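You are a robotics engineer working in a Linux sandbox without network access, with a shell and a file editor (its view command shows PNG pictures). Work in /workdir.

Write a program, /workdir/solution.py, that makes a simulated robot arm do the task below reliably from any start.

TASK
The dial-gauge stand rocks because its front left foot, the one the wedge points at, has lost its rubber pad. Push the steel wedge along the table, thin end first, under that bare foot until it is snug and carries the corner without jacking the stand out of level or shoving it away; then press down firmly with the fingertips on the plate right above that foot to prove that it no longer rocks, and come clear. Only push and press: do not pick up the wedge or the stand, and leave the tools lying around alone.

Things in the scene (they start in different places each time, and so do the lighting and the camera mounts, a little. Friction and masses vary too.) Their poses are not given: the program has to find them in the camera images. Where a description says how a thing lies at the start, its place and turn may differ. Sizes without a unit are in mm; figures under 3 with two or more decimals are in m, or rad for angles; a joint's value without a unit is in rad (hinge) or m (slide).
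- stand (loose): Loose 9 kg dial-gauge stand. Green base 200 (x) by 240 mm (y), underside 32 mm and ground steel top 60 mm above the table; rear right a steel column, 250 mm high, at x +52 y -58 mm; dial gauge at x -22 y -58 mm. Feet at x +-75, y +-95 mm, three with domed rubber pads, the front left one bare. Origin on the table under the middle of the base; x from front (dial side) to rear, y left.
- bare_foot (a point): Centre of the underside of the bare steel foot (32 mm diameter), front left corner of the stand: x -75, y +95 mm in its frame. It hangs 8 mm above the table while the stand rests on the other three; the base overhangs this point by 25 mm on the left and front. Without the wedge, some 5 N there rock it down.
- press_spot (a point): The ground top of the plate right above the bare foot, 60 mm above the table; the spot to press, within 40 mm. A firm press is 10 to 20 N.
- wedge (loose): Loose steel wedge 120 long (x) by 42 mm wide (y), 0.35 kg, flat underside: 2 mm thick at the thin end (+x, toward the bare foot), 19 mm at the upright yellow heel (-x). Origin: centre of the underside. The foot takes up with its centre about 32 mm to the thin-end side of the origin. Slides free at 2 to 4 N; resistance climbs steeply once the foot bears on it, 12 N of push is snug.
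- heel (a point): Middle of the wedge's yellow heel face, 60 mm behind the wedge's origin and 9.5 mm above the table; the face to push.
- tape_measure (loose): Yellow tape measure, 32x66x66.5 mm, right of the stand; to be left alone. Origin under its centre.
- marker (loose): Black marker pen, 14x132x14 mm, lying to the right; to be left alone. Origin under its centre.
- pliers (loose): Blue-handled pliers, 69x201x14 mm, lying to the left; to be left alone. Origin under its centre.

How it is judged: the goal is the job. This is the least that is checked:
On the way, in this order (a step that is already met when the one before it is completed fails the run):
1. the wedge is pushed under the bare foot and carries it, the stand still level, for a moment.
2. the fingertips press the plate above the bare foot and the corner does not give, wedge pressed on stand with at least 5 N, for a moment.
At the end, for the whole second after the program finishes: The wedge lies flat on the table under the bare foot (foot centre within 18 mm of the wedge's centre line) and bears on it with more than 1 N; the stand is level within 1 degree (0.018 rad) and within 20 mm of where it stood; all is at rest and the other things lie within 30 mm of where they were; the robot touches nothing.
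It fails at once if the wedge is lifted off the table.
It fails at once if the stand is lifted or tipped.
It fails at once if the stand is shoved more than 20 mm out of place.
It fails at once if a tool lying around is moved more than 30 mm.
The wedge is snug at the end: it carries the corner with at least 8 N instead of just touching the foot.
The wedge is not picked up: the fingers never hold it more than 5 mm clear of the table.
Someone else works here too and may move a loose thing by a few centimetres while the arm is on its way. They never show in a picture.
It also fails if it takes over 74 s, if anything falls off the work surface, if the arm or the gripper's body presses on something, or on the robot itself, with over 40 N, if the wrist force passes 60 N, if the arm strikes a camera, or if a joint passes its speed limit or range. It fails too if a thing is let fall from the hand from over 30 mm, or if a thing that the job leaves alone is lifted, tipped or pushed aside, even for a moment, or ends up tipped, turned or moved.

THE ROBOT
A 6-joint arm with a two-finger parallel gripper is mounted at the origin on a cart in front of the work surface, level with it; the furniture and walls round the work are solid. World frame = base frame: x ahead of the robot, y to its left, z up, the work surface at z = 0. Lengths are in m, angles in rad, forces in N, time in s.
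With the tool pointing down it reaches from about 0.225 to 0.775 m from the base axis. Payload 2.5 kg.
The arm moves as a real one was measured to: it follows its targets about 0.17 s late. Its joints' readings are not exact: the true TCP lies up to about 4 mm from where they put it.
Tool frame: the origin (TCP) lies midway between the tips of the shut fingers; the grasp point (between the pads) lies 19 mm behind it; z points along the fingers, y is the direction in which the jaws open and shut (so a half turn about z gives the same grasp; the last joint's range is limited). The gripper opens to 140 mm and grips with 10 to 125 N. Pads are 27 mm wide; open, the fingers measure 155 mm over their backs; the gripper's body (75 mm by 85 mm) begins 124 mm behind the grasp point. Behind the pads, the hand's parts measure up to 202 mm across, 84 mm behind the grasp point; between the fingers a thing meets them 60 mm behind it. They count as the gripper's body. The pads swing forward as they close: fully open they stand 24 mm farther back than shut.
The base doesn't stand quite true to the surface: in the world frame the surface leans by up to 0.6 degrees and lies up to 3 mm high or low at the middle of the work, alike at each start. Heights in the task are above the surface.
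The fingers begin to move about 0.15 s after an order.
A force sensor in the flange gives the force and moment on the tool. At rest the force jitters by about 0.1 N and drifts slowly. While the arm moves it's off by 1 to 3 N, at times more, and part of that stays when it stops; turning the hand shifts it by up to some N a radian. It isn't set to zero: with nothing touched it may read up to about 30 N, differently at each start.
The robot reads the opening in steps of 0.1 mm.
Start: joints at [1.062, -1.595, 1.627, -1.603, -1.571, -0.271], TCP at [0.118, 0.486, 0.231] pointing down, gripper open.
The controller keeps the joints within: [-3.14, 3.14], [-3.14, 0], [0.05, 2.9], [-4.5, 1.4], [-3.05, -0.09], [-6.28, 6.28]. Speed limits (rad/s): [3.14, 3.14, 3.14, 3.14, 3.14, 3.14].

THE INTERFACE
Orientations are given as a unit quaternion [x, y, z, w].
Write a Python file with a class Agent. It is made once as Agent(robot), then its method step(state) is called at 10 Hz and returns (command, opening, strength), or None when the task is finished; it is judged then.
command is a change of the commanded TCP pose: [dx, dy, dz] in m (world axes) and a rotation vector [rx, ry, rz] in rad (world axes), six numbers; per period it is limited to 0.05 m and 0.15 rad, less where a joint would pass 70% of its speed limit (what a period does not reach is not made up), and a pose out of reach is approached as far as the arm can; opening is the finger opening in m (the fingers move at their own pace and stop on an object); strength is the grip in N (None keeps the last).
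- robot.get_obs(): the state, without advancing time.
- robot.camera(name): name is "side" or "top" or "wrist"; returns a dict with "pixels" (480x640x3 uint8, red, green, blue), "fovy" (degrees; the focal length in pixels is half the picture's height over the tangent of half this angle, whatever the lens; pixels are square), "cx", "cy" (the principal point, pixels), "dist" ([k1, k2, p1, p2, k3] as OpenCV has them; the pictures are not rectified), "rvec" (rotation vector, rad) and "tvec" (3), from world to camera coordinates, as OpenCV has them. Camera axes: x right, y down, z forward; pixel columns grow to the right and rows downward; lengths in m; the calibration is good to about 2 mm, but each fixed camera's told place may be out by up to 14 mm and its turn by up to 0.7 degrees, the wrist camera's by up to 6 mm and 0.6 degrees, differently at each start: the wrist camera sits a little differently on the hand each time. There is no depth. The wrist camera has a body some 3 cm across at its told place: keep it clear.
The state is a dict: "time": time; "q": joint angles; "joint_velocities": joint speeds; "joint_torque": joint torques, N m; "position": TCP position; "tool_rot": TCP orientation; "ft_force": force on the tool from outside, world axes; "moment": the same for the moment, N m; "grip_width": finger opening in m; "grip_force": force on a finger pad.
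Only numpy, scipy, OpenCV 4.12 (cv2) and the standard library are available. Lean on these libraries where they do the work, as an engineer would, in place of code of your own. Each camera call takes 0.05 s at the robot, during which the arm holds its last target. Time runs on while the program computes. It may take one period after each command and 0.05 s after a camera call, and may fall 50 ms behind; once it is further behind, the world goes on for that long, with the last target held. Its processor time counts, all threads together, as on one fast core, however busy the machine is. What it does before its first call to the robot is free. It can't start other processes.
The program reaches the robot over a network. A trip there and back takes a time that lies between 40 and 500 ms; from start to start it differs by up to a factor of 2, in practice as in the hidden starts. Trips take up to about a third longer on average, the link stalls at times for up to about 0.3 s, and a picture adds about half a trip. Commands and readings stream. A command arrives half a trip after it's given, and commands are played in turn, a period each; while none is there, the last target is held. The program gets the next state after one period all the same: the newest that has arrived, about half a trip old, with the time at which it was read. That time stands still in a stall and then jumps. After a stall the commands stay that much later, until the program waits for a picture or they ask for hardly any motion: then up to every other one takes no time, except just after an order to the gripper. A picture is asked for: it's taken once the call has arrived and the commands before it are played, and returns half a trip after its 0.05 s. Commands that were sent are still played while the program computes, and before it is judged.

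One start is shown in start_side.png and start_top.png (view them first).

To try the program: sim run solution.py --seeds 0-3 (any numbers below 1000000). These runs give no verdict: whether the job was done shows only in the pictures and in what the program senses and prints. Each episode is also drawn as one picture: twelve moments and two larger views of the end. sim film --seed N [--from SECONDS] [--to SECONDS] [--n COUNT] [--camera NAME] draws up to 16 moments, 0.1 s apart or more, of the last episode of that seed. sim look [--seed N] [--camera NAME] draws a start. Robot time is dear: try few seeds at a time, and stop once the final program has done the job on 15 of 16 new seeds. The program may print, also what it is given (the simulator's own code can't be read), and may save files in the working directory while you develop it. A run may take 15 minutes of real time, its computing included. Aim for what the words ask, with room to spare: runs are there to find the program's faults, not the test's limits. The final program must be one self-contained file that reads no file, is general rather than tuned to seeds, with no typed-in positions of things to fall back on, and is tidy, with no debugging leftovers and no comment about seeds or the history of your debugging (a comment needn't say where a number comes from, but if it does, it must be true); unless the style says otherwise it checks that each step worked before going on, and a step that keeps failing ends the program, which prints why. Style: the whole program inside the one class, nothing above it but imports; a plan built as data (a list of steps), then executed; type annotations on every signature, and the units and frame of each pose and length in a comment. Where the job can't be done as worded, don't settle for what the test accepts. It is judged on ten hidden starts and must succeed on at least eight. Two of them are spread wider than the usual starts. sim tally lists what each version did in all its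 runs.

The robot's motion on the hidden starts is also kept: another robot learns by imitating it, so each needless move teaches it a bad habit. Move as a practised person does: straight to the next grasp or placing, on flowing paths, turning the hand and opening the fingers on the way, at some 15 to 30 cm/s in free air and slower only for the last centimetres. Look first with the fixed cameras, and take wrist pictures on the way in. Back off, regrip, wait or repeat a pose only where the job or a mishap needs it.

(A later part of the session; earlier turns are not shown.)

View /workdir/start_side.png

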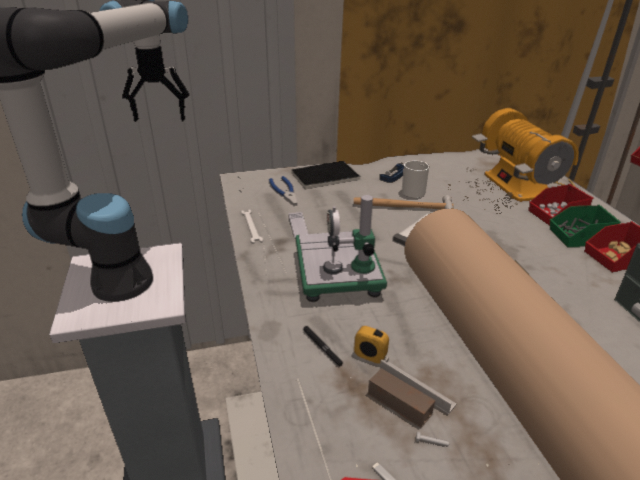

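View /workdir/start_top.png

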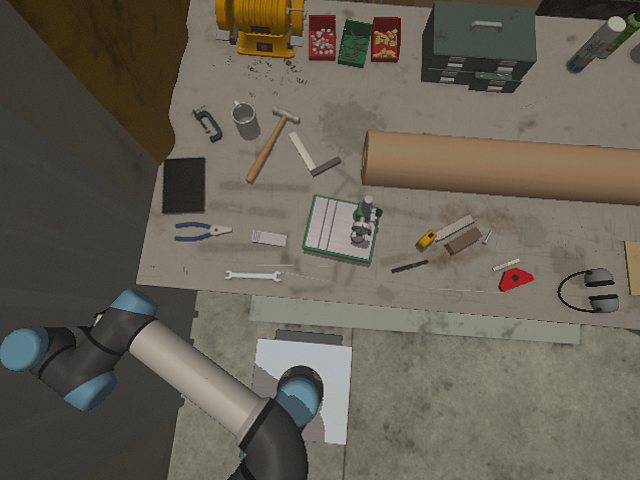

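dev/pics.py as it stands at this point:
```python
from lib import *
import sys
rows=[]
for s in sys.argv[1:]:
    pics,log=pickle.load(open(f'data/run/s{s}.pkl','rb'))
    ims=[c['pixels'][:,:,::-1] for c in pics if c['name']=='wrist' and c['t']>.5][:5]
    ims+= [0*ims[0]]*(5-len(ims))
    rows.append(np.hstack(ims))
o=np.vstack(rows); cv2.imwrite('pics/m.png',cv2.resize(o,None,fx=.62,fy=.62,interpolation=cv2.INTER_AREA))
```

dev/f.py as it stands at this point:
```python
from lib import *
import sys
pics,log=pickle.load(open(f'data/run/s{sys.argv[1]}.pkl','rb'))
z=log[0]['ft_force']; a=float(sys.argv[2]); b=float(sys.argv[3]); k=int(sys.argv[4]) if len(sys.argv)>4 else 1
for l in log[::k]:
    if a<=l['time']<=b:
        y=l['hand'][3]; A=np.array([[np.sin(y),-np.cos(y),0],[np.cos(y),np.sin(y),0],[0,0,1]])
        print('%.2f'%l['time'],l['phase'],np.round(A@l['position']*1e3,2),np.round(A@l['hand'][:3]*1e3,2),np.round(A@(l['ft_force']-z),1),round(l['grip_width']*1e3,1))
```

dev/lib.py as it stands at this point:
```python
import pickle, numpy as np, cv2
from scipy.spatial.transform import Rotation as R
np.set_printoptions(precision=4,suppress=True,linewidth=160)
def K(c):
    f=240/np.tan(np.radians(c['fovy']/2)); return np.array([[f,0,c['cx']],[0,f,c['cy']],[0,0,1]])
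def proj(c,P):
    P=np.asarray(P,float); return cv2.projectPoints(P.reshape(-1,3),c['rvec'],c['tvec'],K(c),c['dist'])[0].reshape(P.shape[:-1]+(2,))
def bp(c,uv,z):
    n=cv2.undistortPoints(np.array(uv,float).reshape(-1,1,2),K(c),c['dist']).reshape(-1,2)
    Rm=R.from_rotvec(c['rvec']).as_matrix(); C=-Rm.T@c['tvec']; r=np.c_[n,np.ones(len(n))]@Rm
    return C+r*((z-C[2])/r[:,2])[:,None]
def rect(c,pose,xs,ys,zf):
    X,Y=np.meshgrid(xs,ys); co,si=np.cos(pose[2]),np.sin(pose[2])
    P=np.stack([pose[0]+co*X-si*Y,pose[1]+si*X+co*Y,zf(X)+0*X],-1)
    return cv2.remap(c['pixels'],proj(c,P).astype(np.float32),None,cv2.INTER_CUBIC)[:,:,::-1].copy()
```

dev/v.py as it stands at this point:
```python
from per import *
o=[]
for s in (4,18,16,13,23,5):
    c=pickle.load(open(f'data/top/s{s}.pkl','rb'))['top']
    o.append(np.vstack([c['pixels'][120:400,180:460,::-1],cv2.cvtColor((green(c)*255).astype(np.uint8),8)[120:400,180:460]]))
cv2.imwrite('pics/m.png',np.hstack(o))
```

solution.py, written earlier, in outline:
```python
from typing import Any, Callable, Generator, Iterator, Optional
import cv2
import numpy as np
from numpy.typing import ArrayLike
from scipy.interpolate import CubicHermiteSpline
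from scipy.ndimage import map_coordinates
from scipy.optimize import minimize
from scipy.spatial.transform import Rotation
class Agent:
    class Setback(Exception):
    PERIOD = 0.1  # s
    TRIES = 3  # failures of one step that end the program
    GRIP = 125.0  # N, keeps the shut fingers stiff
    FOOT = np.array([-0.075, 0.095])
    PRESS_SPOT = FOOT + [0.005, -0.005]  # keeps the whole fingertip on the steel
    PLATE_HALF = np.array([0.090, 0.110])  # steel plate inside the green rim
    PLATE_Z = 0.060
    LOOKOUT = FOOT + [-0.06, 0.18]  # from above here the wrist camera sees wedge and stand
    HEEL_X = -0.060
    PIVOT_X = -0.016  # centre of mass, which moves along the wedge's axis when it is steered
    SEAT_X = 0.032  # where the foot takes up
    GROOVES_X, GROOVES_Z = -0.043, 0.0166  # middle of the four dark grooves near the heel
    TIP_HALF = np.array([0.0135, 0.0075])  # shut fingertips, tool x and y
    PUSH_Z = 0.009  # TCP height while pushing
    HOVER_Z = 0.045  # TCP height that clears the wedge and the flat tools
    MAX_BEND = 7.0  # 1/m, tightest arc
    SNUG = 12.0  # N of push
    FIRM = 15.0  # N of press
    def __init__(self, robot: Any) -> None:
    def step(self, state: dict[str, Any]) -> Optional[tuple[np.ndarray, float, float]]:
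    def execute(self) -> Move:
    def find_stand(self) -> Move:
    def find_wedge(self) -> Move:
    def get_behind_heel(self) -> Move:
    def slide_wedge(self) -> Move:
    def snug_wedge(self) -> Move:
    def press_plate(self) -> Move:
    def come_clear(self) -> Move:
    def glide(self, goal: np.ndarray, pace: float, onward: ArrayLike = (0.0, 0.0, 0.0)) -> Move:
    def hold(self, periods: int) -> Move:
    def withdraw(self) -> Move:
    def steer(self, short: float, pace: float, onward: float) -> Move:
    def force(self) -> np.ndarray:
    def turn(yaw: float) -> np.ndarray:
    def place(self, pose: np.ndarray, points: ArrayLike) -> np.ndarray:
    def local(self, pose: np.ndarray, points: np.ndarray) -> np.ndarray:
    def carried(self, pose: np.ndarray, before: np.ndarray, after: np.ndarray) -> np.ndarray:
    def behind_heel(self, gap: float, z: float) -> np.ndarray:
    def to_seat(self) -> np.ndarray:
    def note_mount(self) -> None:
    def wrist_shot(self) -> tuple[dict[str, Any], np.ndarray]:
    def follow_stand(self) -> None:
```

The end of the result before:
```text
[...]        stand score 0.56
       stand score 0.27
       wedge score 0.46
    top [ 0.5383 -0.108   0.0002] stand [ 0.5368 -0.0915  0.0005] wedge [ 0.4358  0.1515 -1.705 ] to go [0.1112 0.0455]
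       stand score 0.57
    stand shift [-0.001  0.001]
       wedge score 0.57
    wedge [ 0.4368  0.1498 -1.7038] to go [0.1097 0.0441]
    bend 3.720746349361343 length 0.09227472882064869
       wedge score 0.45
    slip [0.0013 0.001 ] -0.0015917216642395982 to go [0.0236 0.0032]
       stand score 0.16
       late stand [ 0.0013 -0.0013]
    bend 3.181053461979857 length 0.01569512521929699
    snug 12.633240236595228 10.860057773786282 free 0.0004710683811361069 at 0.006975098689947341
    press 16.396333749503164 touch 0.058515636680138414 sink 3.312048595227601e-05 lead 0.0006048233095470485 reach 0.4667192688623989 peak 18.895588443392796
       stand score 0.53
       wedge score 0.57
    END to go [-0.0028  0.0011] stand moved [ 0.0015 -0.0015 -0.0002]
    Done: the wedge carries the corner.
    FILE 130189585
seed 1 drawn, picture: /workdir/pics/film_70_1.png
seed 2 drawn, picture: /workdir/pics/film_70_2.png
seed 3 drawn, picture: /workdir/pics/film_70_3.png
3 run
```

```bash
cd /workdir; python3 dev/pics.py 1 2 3; python3 dev/f.py 3 0 100 1 | awk '{$2="";print}' | cut -c1-150
```

View /workdir/pics/m.png

```text
0.00  the wedge [ -4.4 499.99 231.2 ] [ -2.24 498.18 231.4 ] [0. 0. 0.] 140.0
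0.33  the wedge [-16.96 499.72 231.2 ] [ -8.47 492.96 231.95] [-0.1 -0.3 -0.3] 140.0
0.42  the wedge [-36.19 498.13 231.25] [-17.79 484.75 232.78] [-0.4 0.5 -0.8] 140.0
0.53  the wedge [-59.65 493.68 231.45] [-29.14 474. 233.84] [-0.6 -0.6 -0.5] 117.7
0.62  the wedge [-84.56 485.23 231.95] [-41.47 461.28 235.04] [-0.8 -0. -0.4] 92.6
0.72  the wedge [-109.75 473.04 232.73] [-53.83 447.29 236.33] [-0.7 0.8 -1.3] 67.7
0.82  the wedge [-133.21 457.35 233.74] [-65.46 432.78 237.63] [-0.9 0.9 -2.1] 42.7
0.93  the wedge [-153.84 439.14 234.93] [-75.89 418.62 238.88] [-0.5 -0.1 -1.2] 17.6
1.02  the wedge [-171.06 419.68 236.22] [-84.9 405.59 240.02] [-1.1 0.3 -0.6] 0.1
1.12  the wedge [-184.62 400.22 237.53] [-92.6 394.41 240.97] [ 0.2 0.2 -2. ] 0.0
1.23  the wedge [-194.56 381.96 238.78] [-99.29 385.6 241.66] [ 0.3 -0.7 -0.9] 0.0
1.32  the wedge [-201.18 365.94 239.9 ] [-105.42 379.45 242.04] [ 0.2 -0.4 0.2] 0.0
1.43  the wedge [-205.02 352.95 240.83] [-111.45 375.99 242.03] [0.9 0.6 0.3] 0.0
1.52  the wedge [-209.01 342.68 241.47] [-117.81 375.04 241.57] [ 1.3 -1.3 -1.6] 0.0
1.62  the wedge [-206.64 337.87 241.97] [-124.75 376.2 240.59] [ 0.8 -1.1 -0.1] 0.0
1.73  the wedge [-205.41 335.91 241.94] [-132.32 379. 239.02] [2.1 1.1 0.9] 0.0
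1.82  the wedge [-203.23 337.53 241.54] [-140.35 382.91 236.79] [ 1.1 -0.3 -0.2] 0.0
1.93  the wedge [-200.07 342.36 240.64] [-148.48 387.48 233.84] [ 1.9 0.2 -1.1] 0.0
2.02  the wedge [-195.67 349.99 239.19] [-156.18 392.34 230.11] [ 0.9 -1. -0.3] 0.0
2.12  the wedge [-189.58 359.95 237.11] [-162.84 397.28 225.52] [ 1.7 -0.2 -0.2] 0.0
2.23  the wedge [-181.09 371.79 234.3 ] [-167.85 402.25 220. ] [ 1.3 0.3 -0.2] 0.0
2.33  behind the heel [-176.86 381.63 230.72] [-174.37 406.77 212.3 ] [ 1.7 0.6 -0.6] 0.0
2.68  behind the heel [-176.73 397.85 220.32] [-183.44 410.43 200.76] [ 1.7 -1. -1. ] 0.0
2.78  behind the heel [-182.9 397.57 218.2 ] [-194.48 413.2 186.16] [ 2.4 -0.5 0.3] 0.0
2.88  behind the heel [-191.03 399.28 211.65] [-206.9 415.07 169.27] [ 2.8 -0.3 0.1] 0.0
2.98  behind the heel [-200.4 400.93 202.69] [-220.11 416.09 150.86] [ 2.3 0.2 -0.6] 0.0
3.08  behind the heel [-211.86 403.28 188.45] [-233.5 416.32 131.73] [ 2. -1.3 -0.8] 0.0
3.18  behind the heel [-223.76 404.81 172.51] [-246.46 415.91 112.63] [ 1.6 -0. -0.4] 0.0
3.28  behind the heel [-235.84 405.93 154.8 ] [-258.39 415.04 94.36] [ 1.7 1.2 -0.1] 0.0
3.38  behind the heel [-247.46 406.72 136.15] [-268.68 413.92 77.68] [ 2.5 -0.6 -0.5] 0.0
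3.48  behind the heel [-258.02 407.39 117.34] [-276.75 412.81 63.38] [1.3 0.7 0. ] 0.0
3.58  behind the heel [-266.92 408.16 99.17] [-282.02 411.97 52.22] [ 1.7 -0.8 -0.7] 0.0
3.68  behind the heel [-273.55 409.3 82.41] [-283.91 411.64 45. ] [ 2. 0.9 -0. ] 0.0
3.78  behind the heel [-278.82 410.04 67.83] [-285.29 411.45 37.92] [2.3 0.7 0.2] 0.0
4.15  behind the heel [-284.59 410.98 45.52] [-285.8 411.5 31.25] [ 2.1 0.2 -0.2] 0.0
4.24  behind the heel [-284.89 411.27 43.72] [-285.57 411.72 25.14] [1.6 0.4 0.3] 0.0
4.35  behind the heel [-285.11 411.52 38.21] [-284.77 412.05 19.78] [ 2.5 -0.5 -0.5] 0.0
4.45  behind the heel [-285.01 411.96 32.22] [-283.54 412.43 15.31] [ 1.9 -0.3 0.5] 0.0
4.55  behind the heel [-284.5 412.37 26.28] [-282.04 412.77 11.92] [ 1.4 0.2 -0.1] 0.0
4.65  behind the heel [-283.75 412.69 20.95] [-280.43 413.03 9.76] [ 0.9 -0.1 -0.2] 0.0
4.75  behind the heel [-282.81 412.88 16.4 ] [-278.86 413.12 9. ] [ 1.5 0.5 -0.4] 0.0
4.85  the wedge [-281.71 413.04 12.95] [-276.72 413.15 8.81] [ 0.8 -0.2 -0.6] 0.0
4.95  the wedge [-280.44 413.03 10.64] [-273.86 413.12 9. ] [ 1.5 -0.8 -0.5] 0.0
5.05  the wedge [-273.42 416.7 9.49] [-264.88 415.99 9. ] [ 1.5 0.5 -1. ] 0.0
5.15  the wedge [-263.98 421.39 9.07] [-252.85 419.62 9. ] [ 1.3 0.5 -1. ] 0.0
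5.25  the wedge [-252.31 426.59 9.02] [-238.22 423.73 9. ] [ 1. -0. -1.] -0.0
5.34  the wedge [-238.72 431.82 8.97] [-221.42 428.04 9. ] [ 0.5 0.1 -1.5] -0.0
5.44  the wedge [-222.81 436.87 8.98] [-202.9 432.3 9. ] [ 0.4 0.7 -0.7] -0.0
5.55  the wedge [-204.65 441.33 8.97] [-183.13 436.28 9. ] [ 0.8 1. -1.8] -0.0
5.65  the wedge [-185.58 445.3 8.97] [-162.6 439.81 9. ] [ 0.2 0.9 -1. ] -0.0
5.74  the wedge [-166.26 448.71 8.98] [-141.8 442.76 9. ] [-0. 0.2 -0.6] -0.0
5.85  the wedge [-145.45 450.97 8.99] [-121.23 445.07 9. ] [ 0.5 -0.2 -1.7] -0.0
5.95  the wedge [-125.39 452.58 8.99] [-101.41 446.72 9. ] [ 0.7 0.7 -1.4] -0.0
6.05  the wedge [-106.03 453.4 8.98] [-82.85 447.78 9. ] [ 0.5 -0.3 -0.5] -0.0
6.15  the wedge [-87.88 453.56 8.98] [-66.06 448.32 9. ] [ 0.5 -0.2 -1.2] -0.0
6.25  the wedge [-71.44 453.17 8.98] [-51.55 448.46 9. ] [ 0.5 -0.3 -0.6] -0.0
6.35  the wedge [-57.19 452.4 8.98] [-39.81 448.37 9. ] [-0.7 -0.2 -2. ] -0.0
6.45  the wedge [-45.62 451.47 9.03] [-31.34 448.18 9. ] [ 0.6 -0.2 -0.2] -0.0
6.55  the wedge [-35.92 450.51 9.02] [-24.07 447.94 9. ] [-0.1 -0.4 -0.3] -0.0
6.78  the wedge [-24.54 448.95 9.03] [-17.88 447.67 9. ] [0.4 0.1 0.1] -0.0
6.88  the wedge [-19.85 448.76 9.03] [-12.62 447.41 9. ] [-0. -0.3 -0.3] -0.0
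6.97  the wedge [-15.24 448.48 9.03] [ -8.17 447.16 9. ] [-0.2 -0.3 -0.1] -0.0
7.08  the wedge [-10.5 448.06 9.03] [ -4.38 446.93 9. ] [ 0.6 -0.1 0.3] -0.0
7.18  the wedge [ -6.44 447.69 9.03] [ -1.13 446.71 9. ] [-0. 0.1 -0.1] -0.0
7.28  the wedge [ -2.88 447.36 9.03] [ 1.71 446.51 9. ] [0.8 0. 0.2] -0.0
7.32  the wedge [ -0.8 447.25 9.03] [ 4.29 446.32 9. ] [-0. -0.6 -0.4] -0.0
7.48  the wedge [ 3.08 446.8 9.03] [ 6.74 446.13 9. ] [ 0.2 -0.6 -0.5] -0.0
7.58  the wedge [ 4.31 446.58 9.03] [ 7.74 446.13 8.96] [ 0.7 0. -0.1] -0.0
7.68  the wedge [ 5.42 446.39 9.03] [ 8.74 446.13 8.92] [-0.3 -0.2 0.6] -0.0
7.78  the wedge [ 6.46 446.25 9.01] [ 9.74 446.13 8.88] [ 0.2 -0. -0.2] -0.0
7.88  the wedge [ 7.38 446.2 8.99] [ 10.74 446.13 8.84] [0.2 0.1 0.5] -0.0
7.98  the wedge [ 8.47 446.19 8.96] [ 11.74 446.13 8.8 ] [-0.2 -0.3 0. ] -0.0
8.08  the wedge [ 9.48 446.18 8.92] [ 12.74 446.13 8.76] [ 0.3 -0.1 0.2] -0.0
8.18  the wedge [ 10.47 446.18 8.88] [ 13.74 446.12 8.72] [ 0.8 -0.2 0.1] -0.0
8.28  the wedge [ 11.48 446.18 8.84] [ 14.74 446.12 8.68] [-0.3 0.1 0.2] -0.0
8.38  the wedge [ 12.47 446.18 8.81] [ 15.74 446.12 8.64] [ 0.2 -0.4 0.6] -0.0
8.48  the wedge [ 13.41 446.22 8.79] [ 16.74 446.12 8.6 ] [-0.9 -0.3 1. ] -0.0
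8.58  the wedge [ 14.32 446.26 8.78] [ 17.74 446.12 8.56] [-2. -0.1 1.6] -0.0
8.68  the wedge [ 15.21 446.29 8.77] [ 18.69 446.12 8.52] [-3.5 -0.2 2.7] -0.0
8.78  the wedge [ 16.09 446.34 8.76] [ 19.52 446.11 8.49] [-4.7 -0.4 3.9] -0.0
8.88  the wedge [ 16.95 446.37 8.74] [ 20.31 446.11 8.46] [-5.1 -0.8 4.5] -0.0
8.98  the wedge [ 17.76 446.42 8.74] [ 21. 446.11 8.43] [-6.1 0.1 5.5] -0.0
9.08  the wedge [ 18.5 446.45 8.72] [ 21.5 446.11 8.41] [-8. -0.1 6.2] -0.0
9.18  the wedge [ 19.18 446.48 8.72] [ 21.98 446.11 8.39] [-8.2 -0.6 6.9] -0.0
9.28  the wedge [ 19.76 446.52 8.72] [ 22.38 446.11 8.37] [-9. -0.8 7.9] -0.1
9.38  the wedge [ 20.24 446.54 8.7 ] [ 22.7 446.11 8.36] [-9.9 -0.9 8.1] -0.1
9.48  the wedge [ 20.65 446.56 8.7 ] [ 22.96 446.11 8.35] [-10.4 -1.2 9.2] -0.1
9.58  the wedge [ 20.98 446.57 8.7 ] [ 23.17 446.11 8.34] [-10.9 -0.6 9.3] -0.1
9.68  the wedge [ 21.27 446.59 8.7 ] [ 23.17 446.11 8.34] [-11.5 -0.9 9.5] -0.1
9.78  the wedge [ 21.48 446.61 8.7 ] [ 23.17 446.11 8.34] [-11.6 -0.9 10.2] -0.1
9.88  the wedge [ 21.65 446.61 8.69] [ 23.17 446.11 8.34] [-11.6 -0.8 10.5] -0.1
9.98  the plate [ 21.71 446.62 8.69] [ 21.8 446.11 7.94] [-11.6 -0.9 10.4] -0.1
10.08  the plate [ 21.72 446.61 8.69] [ 18.87 446.12 7.75] [-12. -1.1 10.1] -0.1
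10.18  the plate [ 21.54 446.63 8.64] [ 16.17 446.12 9.34] [-10.2 -0.9 10.2] -0.1
10.28  the plate [ 20.96 446.53 8.32] [ 14.72 446.21 14.11] [-0.7 0.5 1.4] -0.0
10.38  the plate [ 19.47 446.07 8.16] [ 15.67 446.45 24.05] [ 1.4 -0.6 -1.2] -0.0
10.48  the plate [ 17. 446.05 9.87] [ 18.87 446.78 37.36] [ 1.3 -1.2 -1.3] -0.0
10.58  the plate [ 15.71 446.1 14.53] [ 24.19 447.15 52.26] [ 0.9 0.4 -1.9] -0.0
10.68  the plate [ 16.33 446.38 23.18] [ 31.47 447.52 66.97] [ 1.3 -0.5 -2.6] -0.0
10.78  the plate [ 19.04 446.83 35.15] [ 40.56 447.84 79.68] [ 0.4 -0.8 -1.7] -0.0
10.88  the plate [ 23.85 447.33 49. ] [ 51.33 448.06 88.62] [ 0.7 -0.3 -1.7] -0.0
10.98  the plate [ 30.64 447.8 63.05] [ 63.62 448.13 92. ] [ 1.5 0.2 -1.1] -0.0
11.08  the plate [ 39.25 448.16 75.55] [ 75.52 448.29 93.62] [ 0.2 0.5 -1.7] -0.0
11.18  the plate [ 49.54 448.4 84.71] [ 86.5 448.6 92.27] [-0.2 0.8 -0.4] -0.0
11.28  the plate [ 58.9 448.39 89.59] [ 96.36 449. 88.75] [ 1. -0.5 -1.6] -0.0
11.38  the plate [ 68.11 448.42 91.97] [104.9 449.44 83.88] [ 0.5 -0.1 -0.1] -0.0
11.48  the plate [ 78.56 448.67 92.36] [111.9 449.87 78.46] [ 0.5 -1.5 -1.2] -0.0
11.57  the plate [ 87.98 448.92 90.73] [117.15 450.24 73.3 ] [ 0.3 -0.7 0. ] -0.0
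11.68  the plate [ 98.13 449.31 86.89] [120.46 450.5 69.21] [ 1.2 -0.3 -1. ] -0.0
11.78  the plate [106.15 449.69 82.17] [121.61 450.6 67. ] [ 1.4 -1.2 -0.7] -0.0
11.88  the plate [112.12 450. 77.54] [121.61 450.6 67. ] [ 1.4 0.3 -0.6] -0.0
11.98  the plate [117.23 450.28 72.55] [121.61 450.6 67. ] [ 1.1 0.5 -1.1] -0.0
12.08  the plate [119.93 450.44 69.29] [121.61 450.6 67. ] [ 1.4 -0.3 -0.8] -0.0
12.18  the plate [121.06 450.5 67.71] [121.61 450.6 66.51] [ 1.2 -0.3 -0.4] -0.0
12.28  the plate [121.43 450.56 67.2 ] [121.61 450.6 66. ] [ 1.4 0. -0.5] -0.0
12.38  the plate [121.56 450.59 67.04] [121.61 450.6 65.84] [ 1.2 -0. -0.3] -0.0
12.48  the plate [121.6 450.61 66.77] [121.61 450.6 65.57] [ 1. -0.1 -0.6] -0.0
12.58  the plate [121.6 450.6 66.36] [121.61 450.6 65.16] [ 0.9 0. -0.9] -0.0
12.68  the plate [121.61 450.6 66.03] [121.61 450.6 64.83] [ 1.2 -0.1 -1. ] -0.0
12.78  the plate [121.61 450.6 65.76] [121.61 450.6 64.56] [ 1.2 -0.4 -0.8] -0.0
12.88  the plate [121.61 450.6 65.42] [121.61 450.6 64.22] [ 0.9 -0.2 -0.9] -0.0
12.98  the plate [121.61 450.6 65.09] [121.61 450.6 63.89] [ 1.1 0. -0.7] -0.0
13.08  the plate [121.61 450.6 64.78] [121.61 450.6 63.58] [ 0.9 -0.3 -0.9] -0.0
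13.18  the plate [121.61 450.6 64.46] [121.61 450.6 63.26] [ 1.1 -0.3 -0.5] -0.0
13.28  the plate [121.61 450.6 64.13] [121.61 450.6 62.93] [ 1.5 -0.5 -0.4] -0.0
13.38  the plate [121.61 450.6 63.81] [121.61 450.6 62.61] [ 1.3 -0.1 -0.7] -0.0
13.48  the plate [121.61 450.6 63.5 ] [121.61 450.6 62.3 ] [ 1.3 0. -0.4] -0.0
13.58  the plate [121.61 450.6 63.17] [121.61 450.6 61.97] [ 0.9 -0.3 -1.2] -0.0
13.68  the plate [121.61 450.6 62.85] [121.61 450.6 61.65] [ 1.1 0.2 -0.5] -0.0
13.78  the plate [121.61 450.6 62.53] [121.61 450.6 61.33] [ 1.3 -0.5 -0.5] -0.0
13.88  the plate [121.61 450.6 62.21] [121.61 450.6 61.01] [ 0.7 -0.1 -0.6] -0.0
13.98  the plate [121.61 450.6 61.89] [121.61 450.6 60.69] [ 0.8 -0.4 -0.5] -0.0
14.08  the plate [121.61 450.6 61.57] [121.61 450.6 60.37] [ 0.5 -0.3 -0.5] -0.0
14.18  the plate [121.61 450.6 61.25] [121.61 450.6 60.05] [ 0.6 -0.6 -0.2] -0.0
14.28  the plate [121.61 450.6 60.93] [121.61 450.6 59.73] [ 0.9 0. -0.4] -0.0
14.38  the plate [121.61 450.59 60.6 ] [121.61 450.6 59.4 ] [ 0.9 0. -0.5] -0.0
14.48  the plate [121.61 450.6 60.29] [121.61 450.6 59.09] [ 1. -0.1 -0.7] -0.0
14.58  the plate [121.61 450.6 59.97] [121.61 450.6 58.77] [ 0.9 -0.4 -0.4] -0.0
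14.68  the plate [121.61 450.6 59.64] [121.61 450.6 58.44] [ 0.6 -0.6 -0.6] -0.0
14.78  the plate [121.61 450.6 59.35] [121.61 450.6 58.15] [ 0.7 -0.5 -0.6] -0.0
14.88  the plate [121.61 450.6 59. ] [121.61 450.6 57.8 ] [ 0.6 -1.1 -0.6] -0.0
14.93  the plate [121.61 450.6 58.84] [121.61 450.6 57.64] [ 0.9 -0.7 -0.4] -0.0
14.93  the plate [121.61 450.6 58.84] [121.61 450.6 57.64] [ 0.9 -0.7 -0.4] -0.0
15.18  the plate [121.67 450.67 58.52] [121.61 450.6 57.81] [-2. -6.7 13.6] 0.0
15.28  the plate [121.68 450.69 58.46] [121.61 450.6 57.77] [-2.5 -8.1 16.9] 0.0
15.38  the plate [121.68 450.7 58.45] [121.61 450.6 57.78] [-2.8 -8.6 18.3] 0.0
15.48  the plate [121.68 450.7 58.47] [121.61 450.6 57.81] [-2.9 -8.3 16.7] 0.0
15.58  the plate [121.67 450.7 58.47] [121.61 450.6 57.83] [-3.1 -8.1 16.9] 0.0
15.68  the plate [121.67 450.7 58.47] [121.61 450.6 57.85] [-2.5 -8.2 16.5] 0.0
15.78  the plate [121.68 450.69 58.48] [121.61 450.6 57.86] [-2.5 -7.6 16.3] 0.0
15.88  clear [121.67 450.7 58.48] [121.61 450.6 57.96] [-2.4 -7.7 15.8] 0.0
15.98  clear [121.67 450.7 58.49] [121.61 450.6 59.37] [-2. -7.5 15.6] 0.0
16.08  clear [121.67 450.69 58.49] [121.61 450.6 63.77] [-2.4 -7.2 14.8] 0.0
16.18  clear [121.64 450.64 58.57] [121.61 450.6 72.86] [-0.6 -5. 9.2] 0.0
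16.28  clear [121.58 450.56 59.21] [118.63 450.28 84. ] [ 1.5 -0.3 -0.4] 0.0
16.38  clear [121.55 450.49 62.31] [110.79 449.43 98.27] [ 1.6 -0.4 -1.5] 0.0
16.48  clear [121.29 450.51 68.95] [ 99.7 448.24 114.25] [ 1.7 -0. -2.2] 0.0
16.58  clear [119.31 450.36 78.58] [ 86.99 446.87 130.52] [ 1. -0.6 -1.8] 0.0
16.68  clear [113.84 449.88 91.04] [ 74.27 445.5 145.66] [ 2.3 0.1 -1.6] 0.0
16.78  clear [104.96 449.08 105.68] [ 63.19 444.3 158.23] [ 1.9 0.4 -1.5] 0.0
16.88  clear [ 93.73 448.01 121.33] [ 55.34 443.46 166.82] [ 1.2 -0. -1.8] 0.0
16.98  clear [ 81.61 446.78 136.63] [ 52.37 443.13 170. ] [ 2. -0.5 -1.3] 0.0
17.08  clear [ 70.2 445.54 150.17] [ 52.37 443.13 170. ] [0.7 0.6 0.6] 0.0
```

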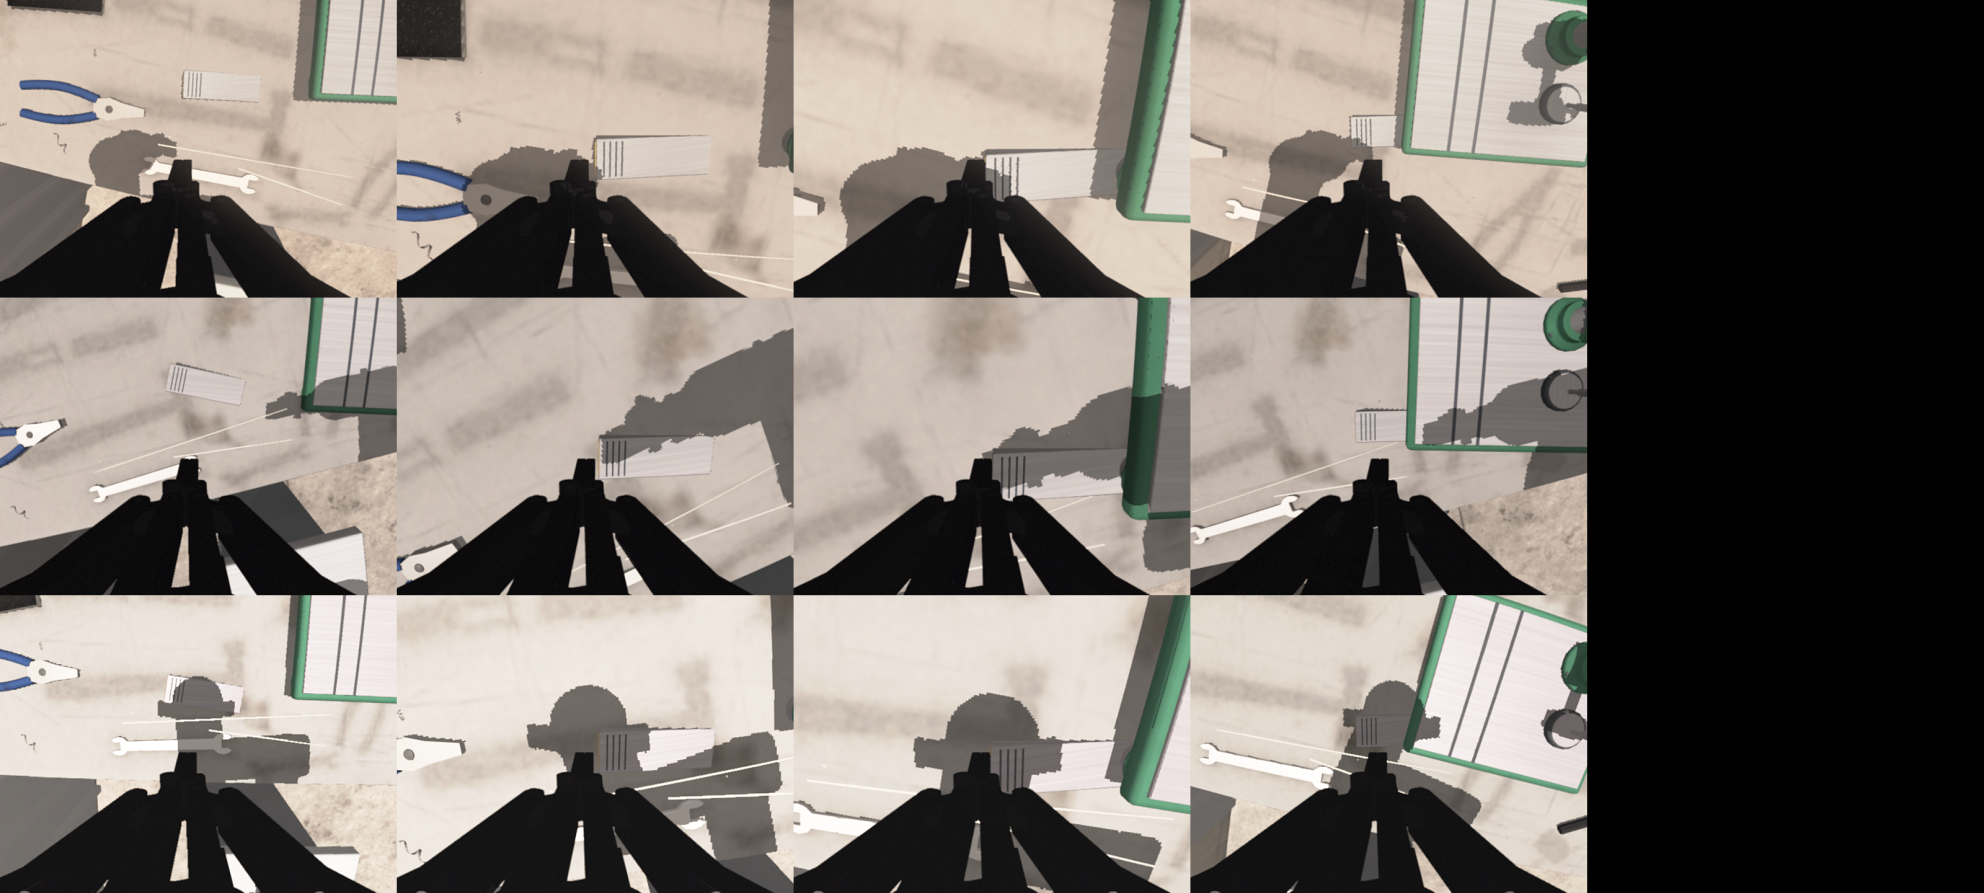

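```bash
cd /workdir; cat > dev/v.py <<'E'
from lib import *
import sys; sys.path.insert(0,'.')
from solution import Agent
a=Agent(None)
pics,log=pickle.load(open('data/run/s0.pkl','rb'))
w=[c for c in pics if c['name']=='wrist']
for c in w[2:]:
    p=a.see_stand(c,np.array([.5476,.004,-.33]),.02,.05,.001); print(p,a.place(p,a.FOOT), a.see_wedge(c,np.array([.52,.15,-2.08]),.05,.2))
for s in (1,2,3):
    pics,log=pickle.load(open(f'data/run/s{s}.pkl','rb'))
    c=[c for c in pics if c['name']=='wrist'][1]; v=c['pixels'].max(2); print(np.percentile(v[330:],[10,30,50]), v[262:285,300:312].mean())
    o=[]
E
python3 dev/v.py
cat > dev/v.py <<'E'
from lib import *
o=[]
for s in (0,1,2,3):
    pics,log=pickle.load(open(f'data/run/s{s}.pkl','rb'))
    c=[c for c in pics if c['name']=='wrist' and c['t']>1][2]; o.append(cv2.resize(((c['pixels'][220:340,250:380,::-1]/255)**.5*255).astype(np.uint8),None,fx=3.5,fy=3.5,interpolation=cv2.INTER_CUBIC))
cv2.imwrite('pics/m.png',np.hstack(o))
E
python3 dev/v.py
```

View /workdir/pics/m.png

```text
   stand score 0.19
   wedge score 0.51
[ 0.5472  0.0042 -0.3322] [0.5073 0.1184] [ 0.532   0.1641 -2.0754]
   stand score 0.21
   wedge score 0.54
[ 0.5426 -0.0007 -0.2935] [0.4983 0.112 ] [ 0.5104  0.1309 -2.0983]
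[14. 18. 28.] 87.68478260869566
[10. 14. 18.] 12.25
[18. 20. 23.] 20.264492753623188
```

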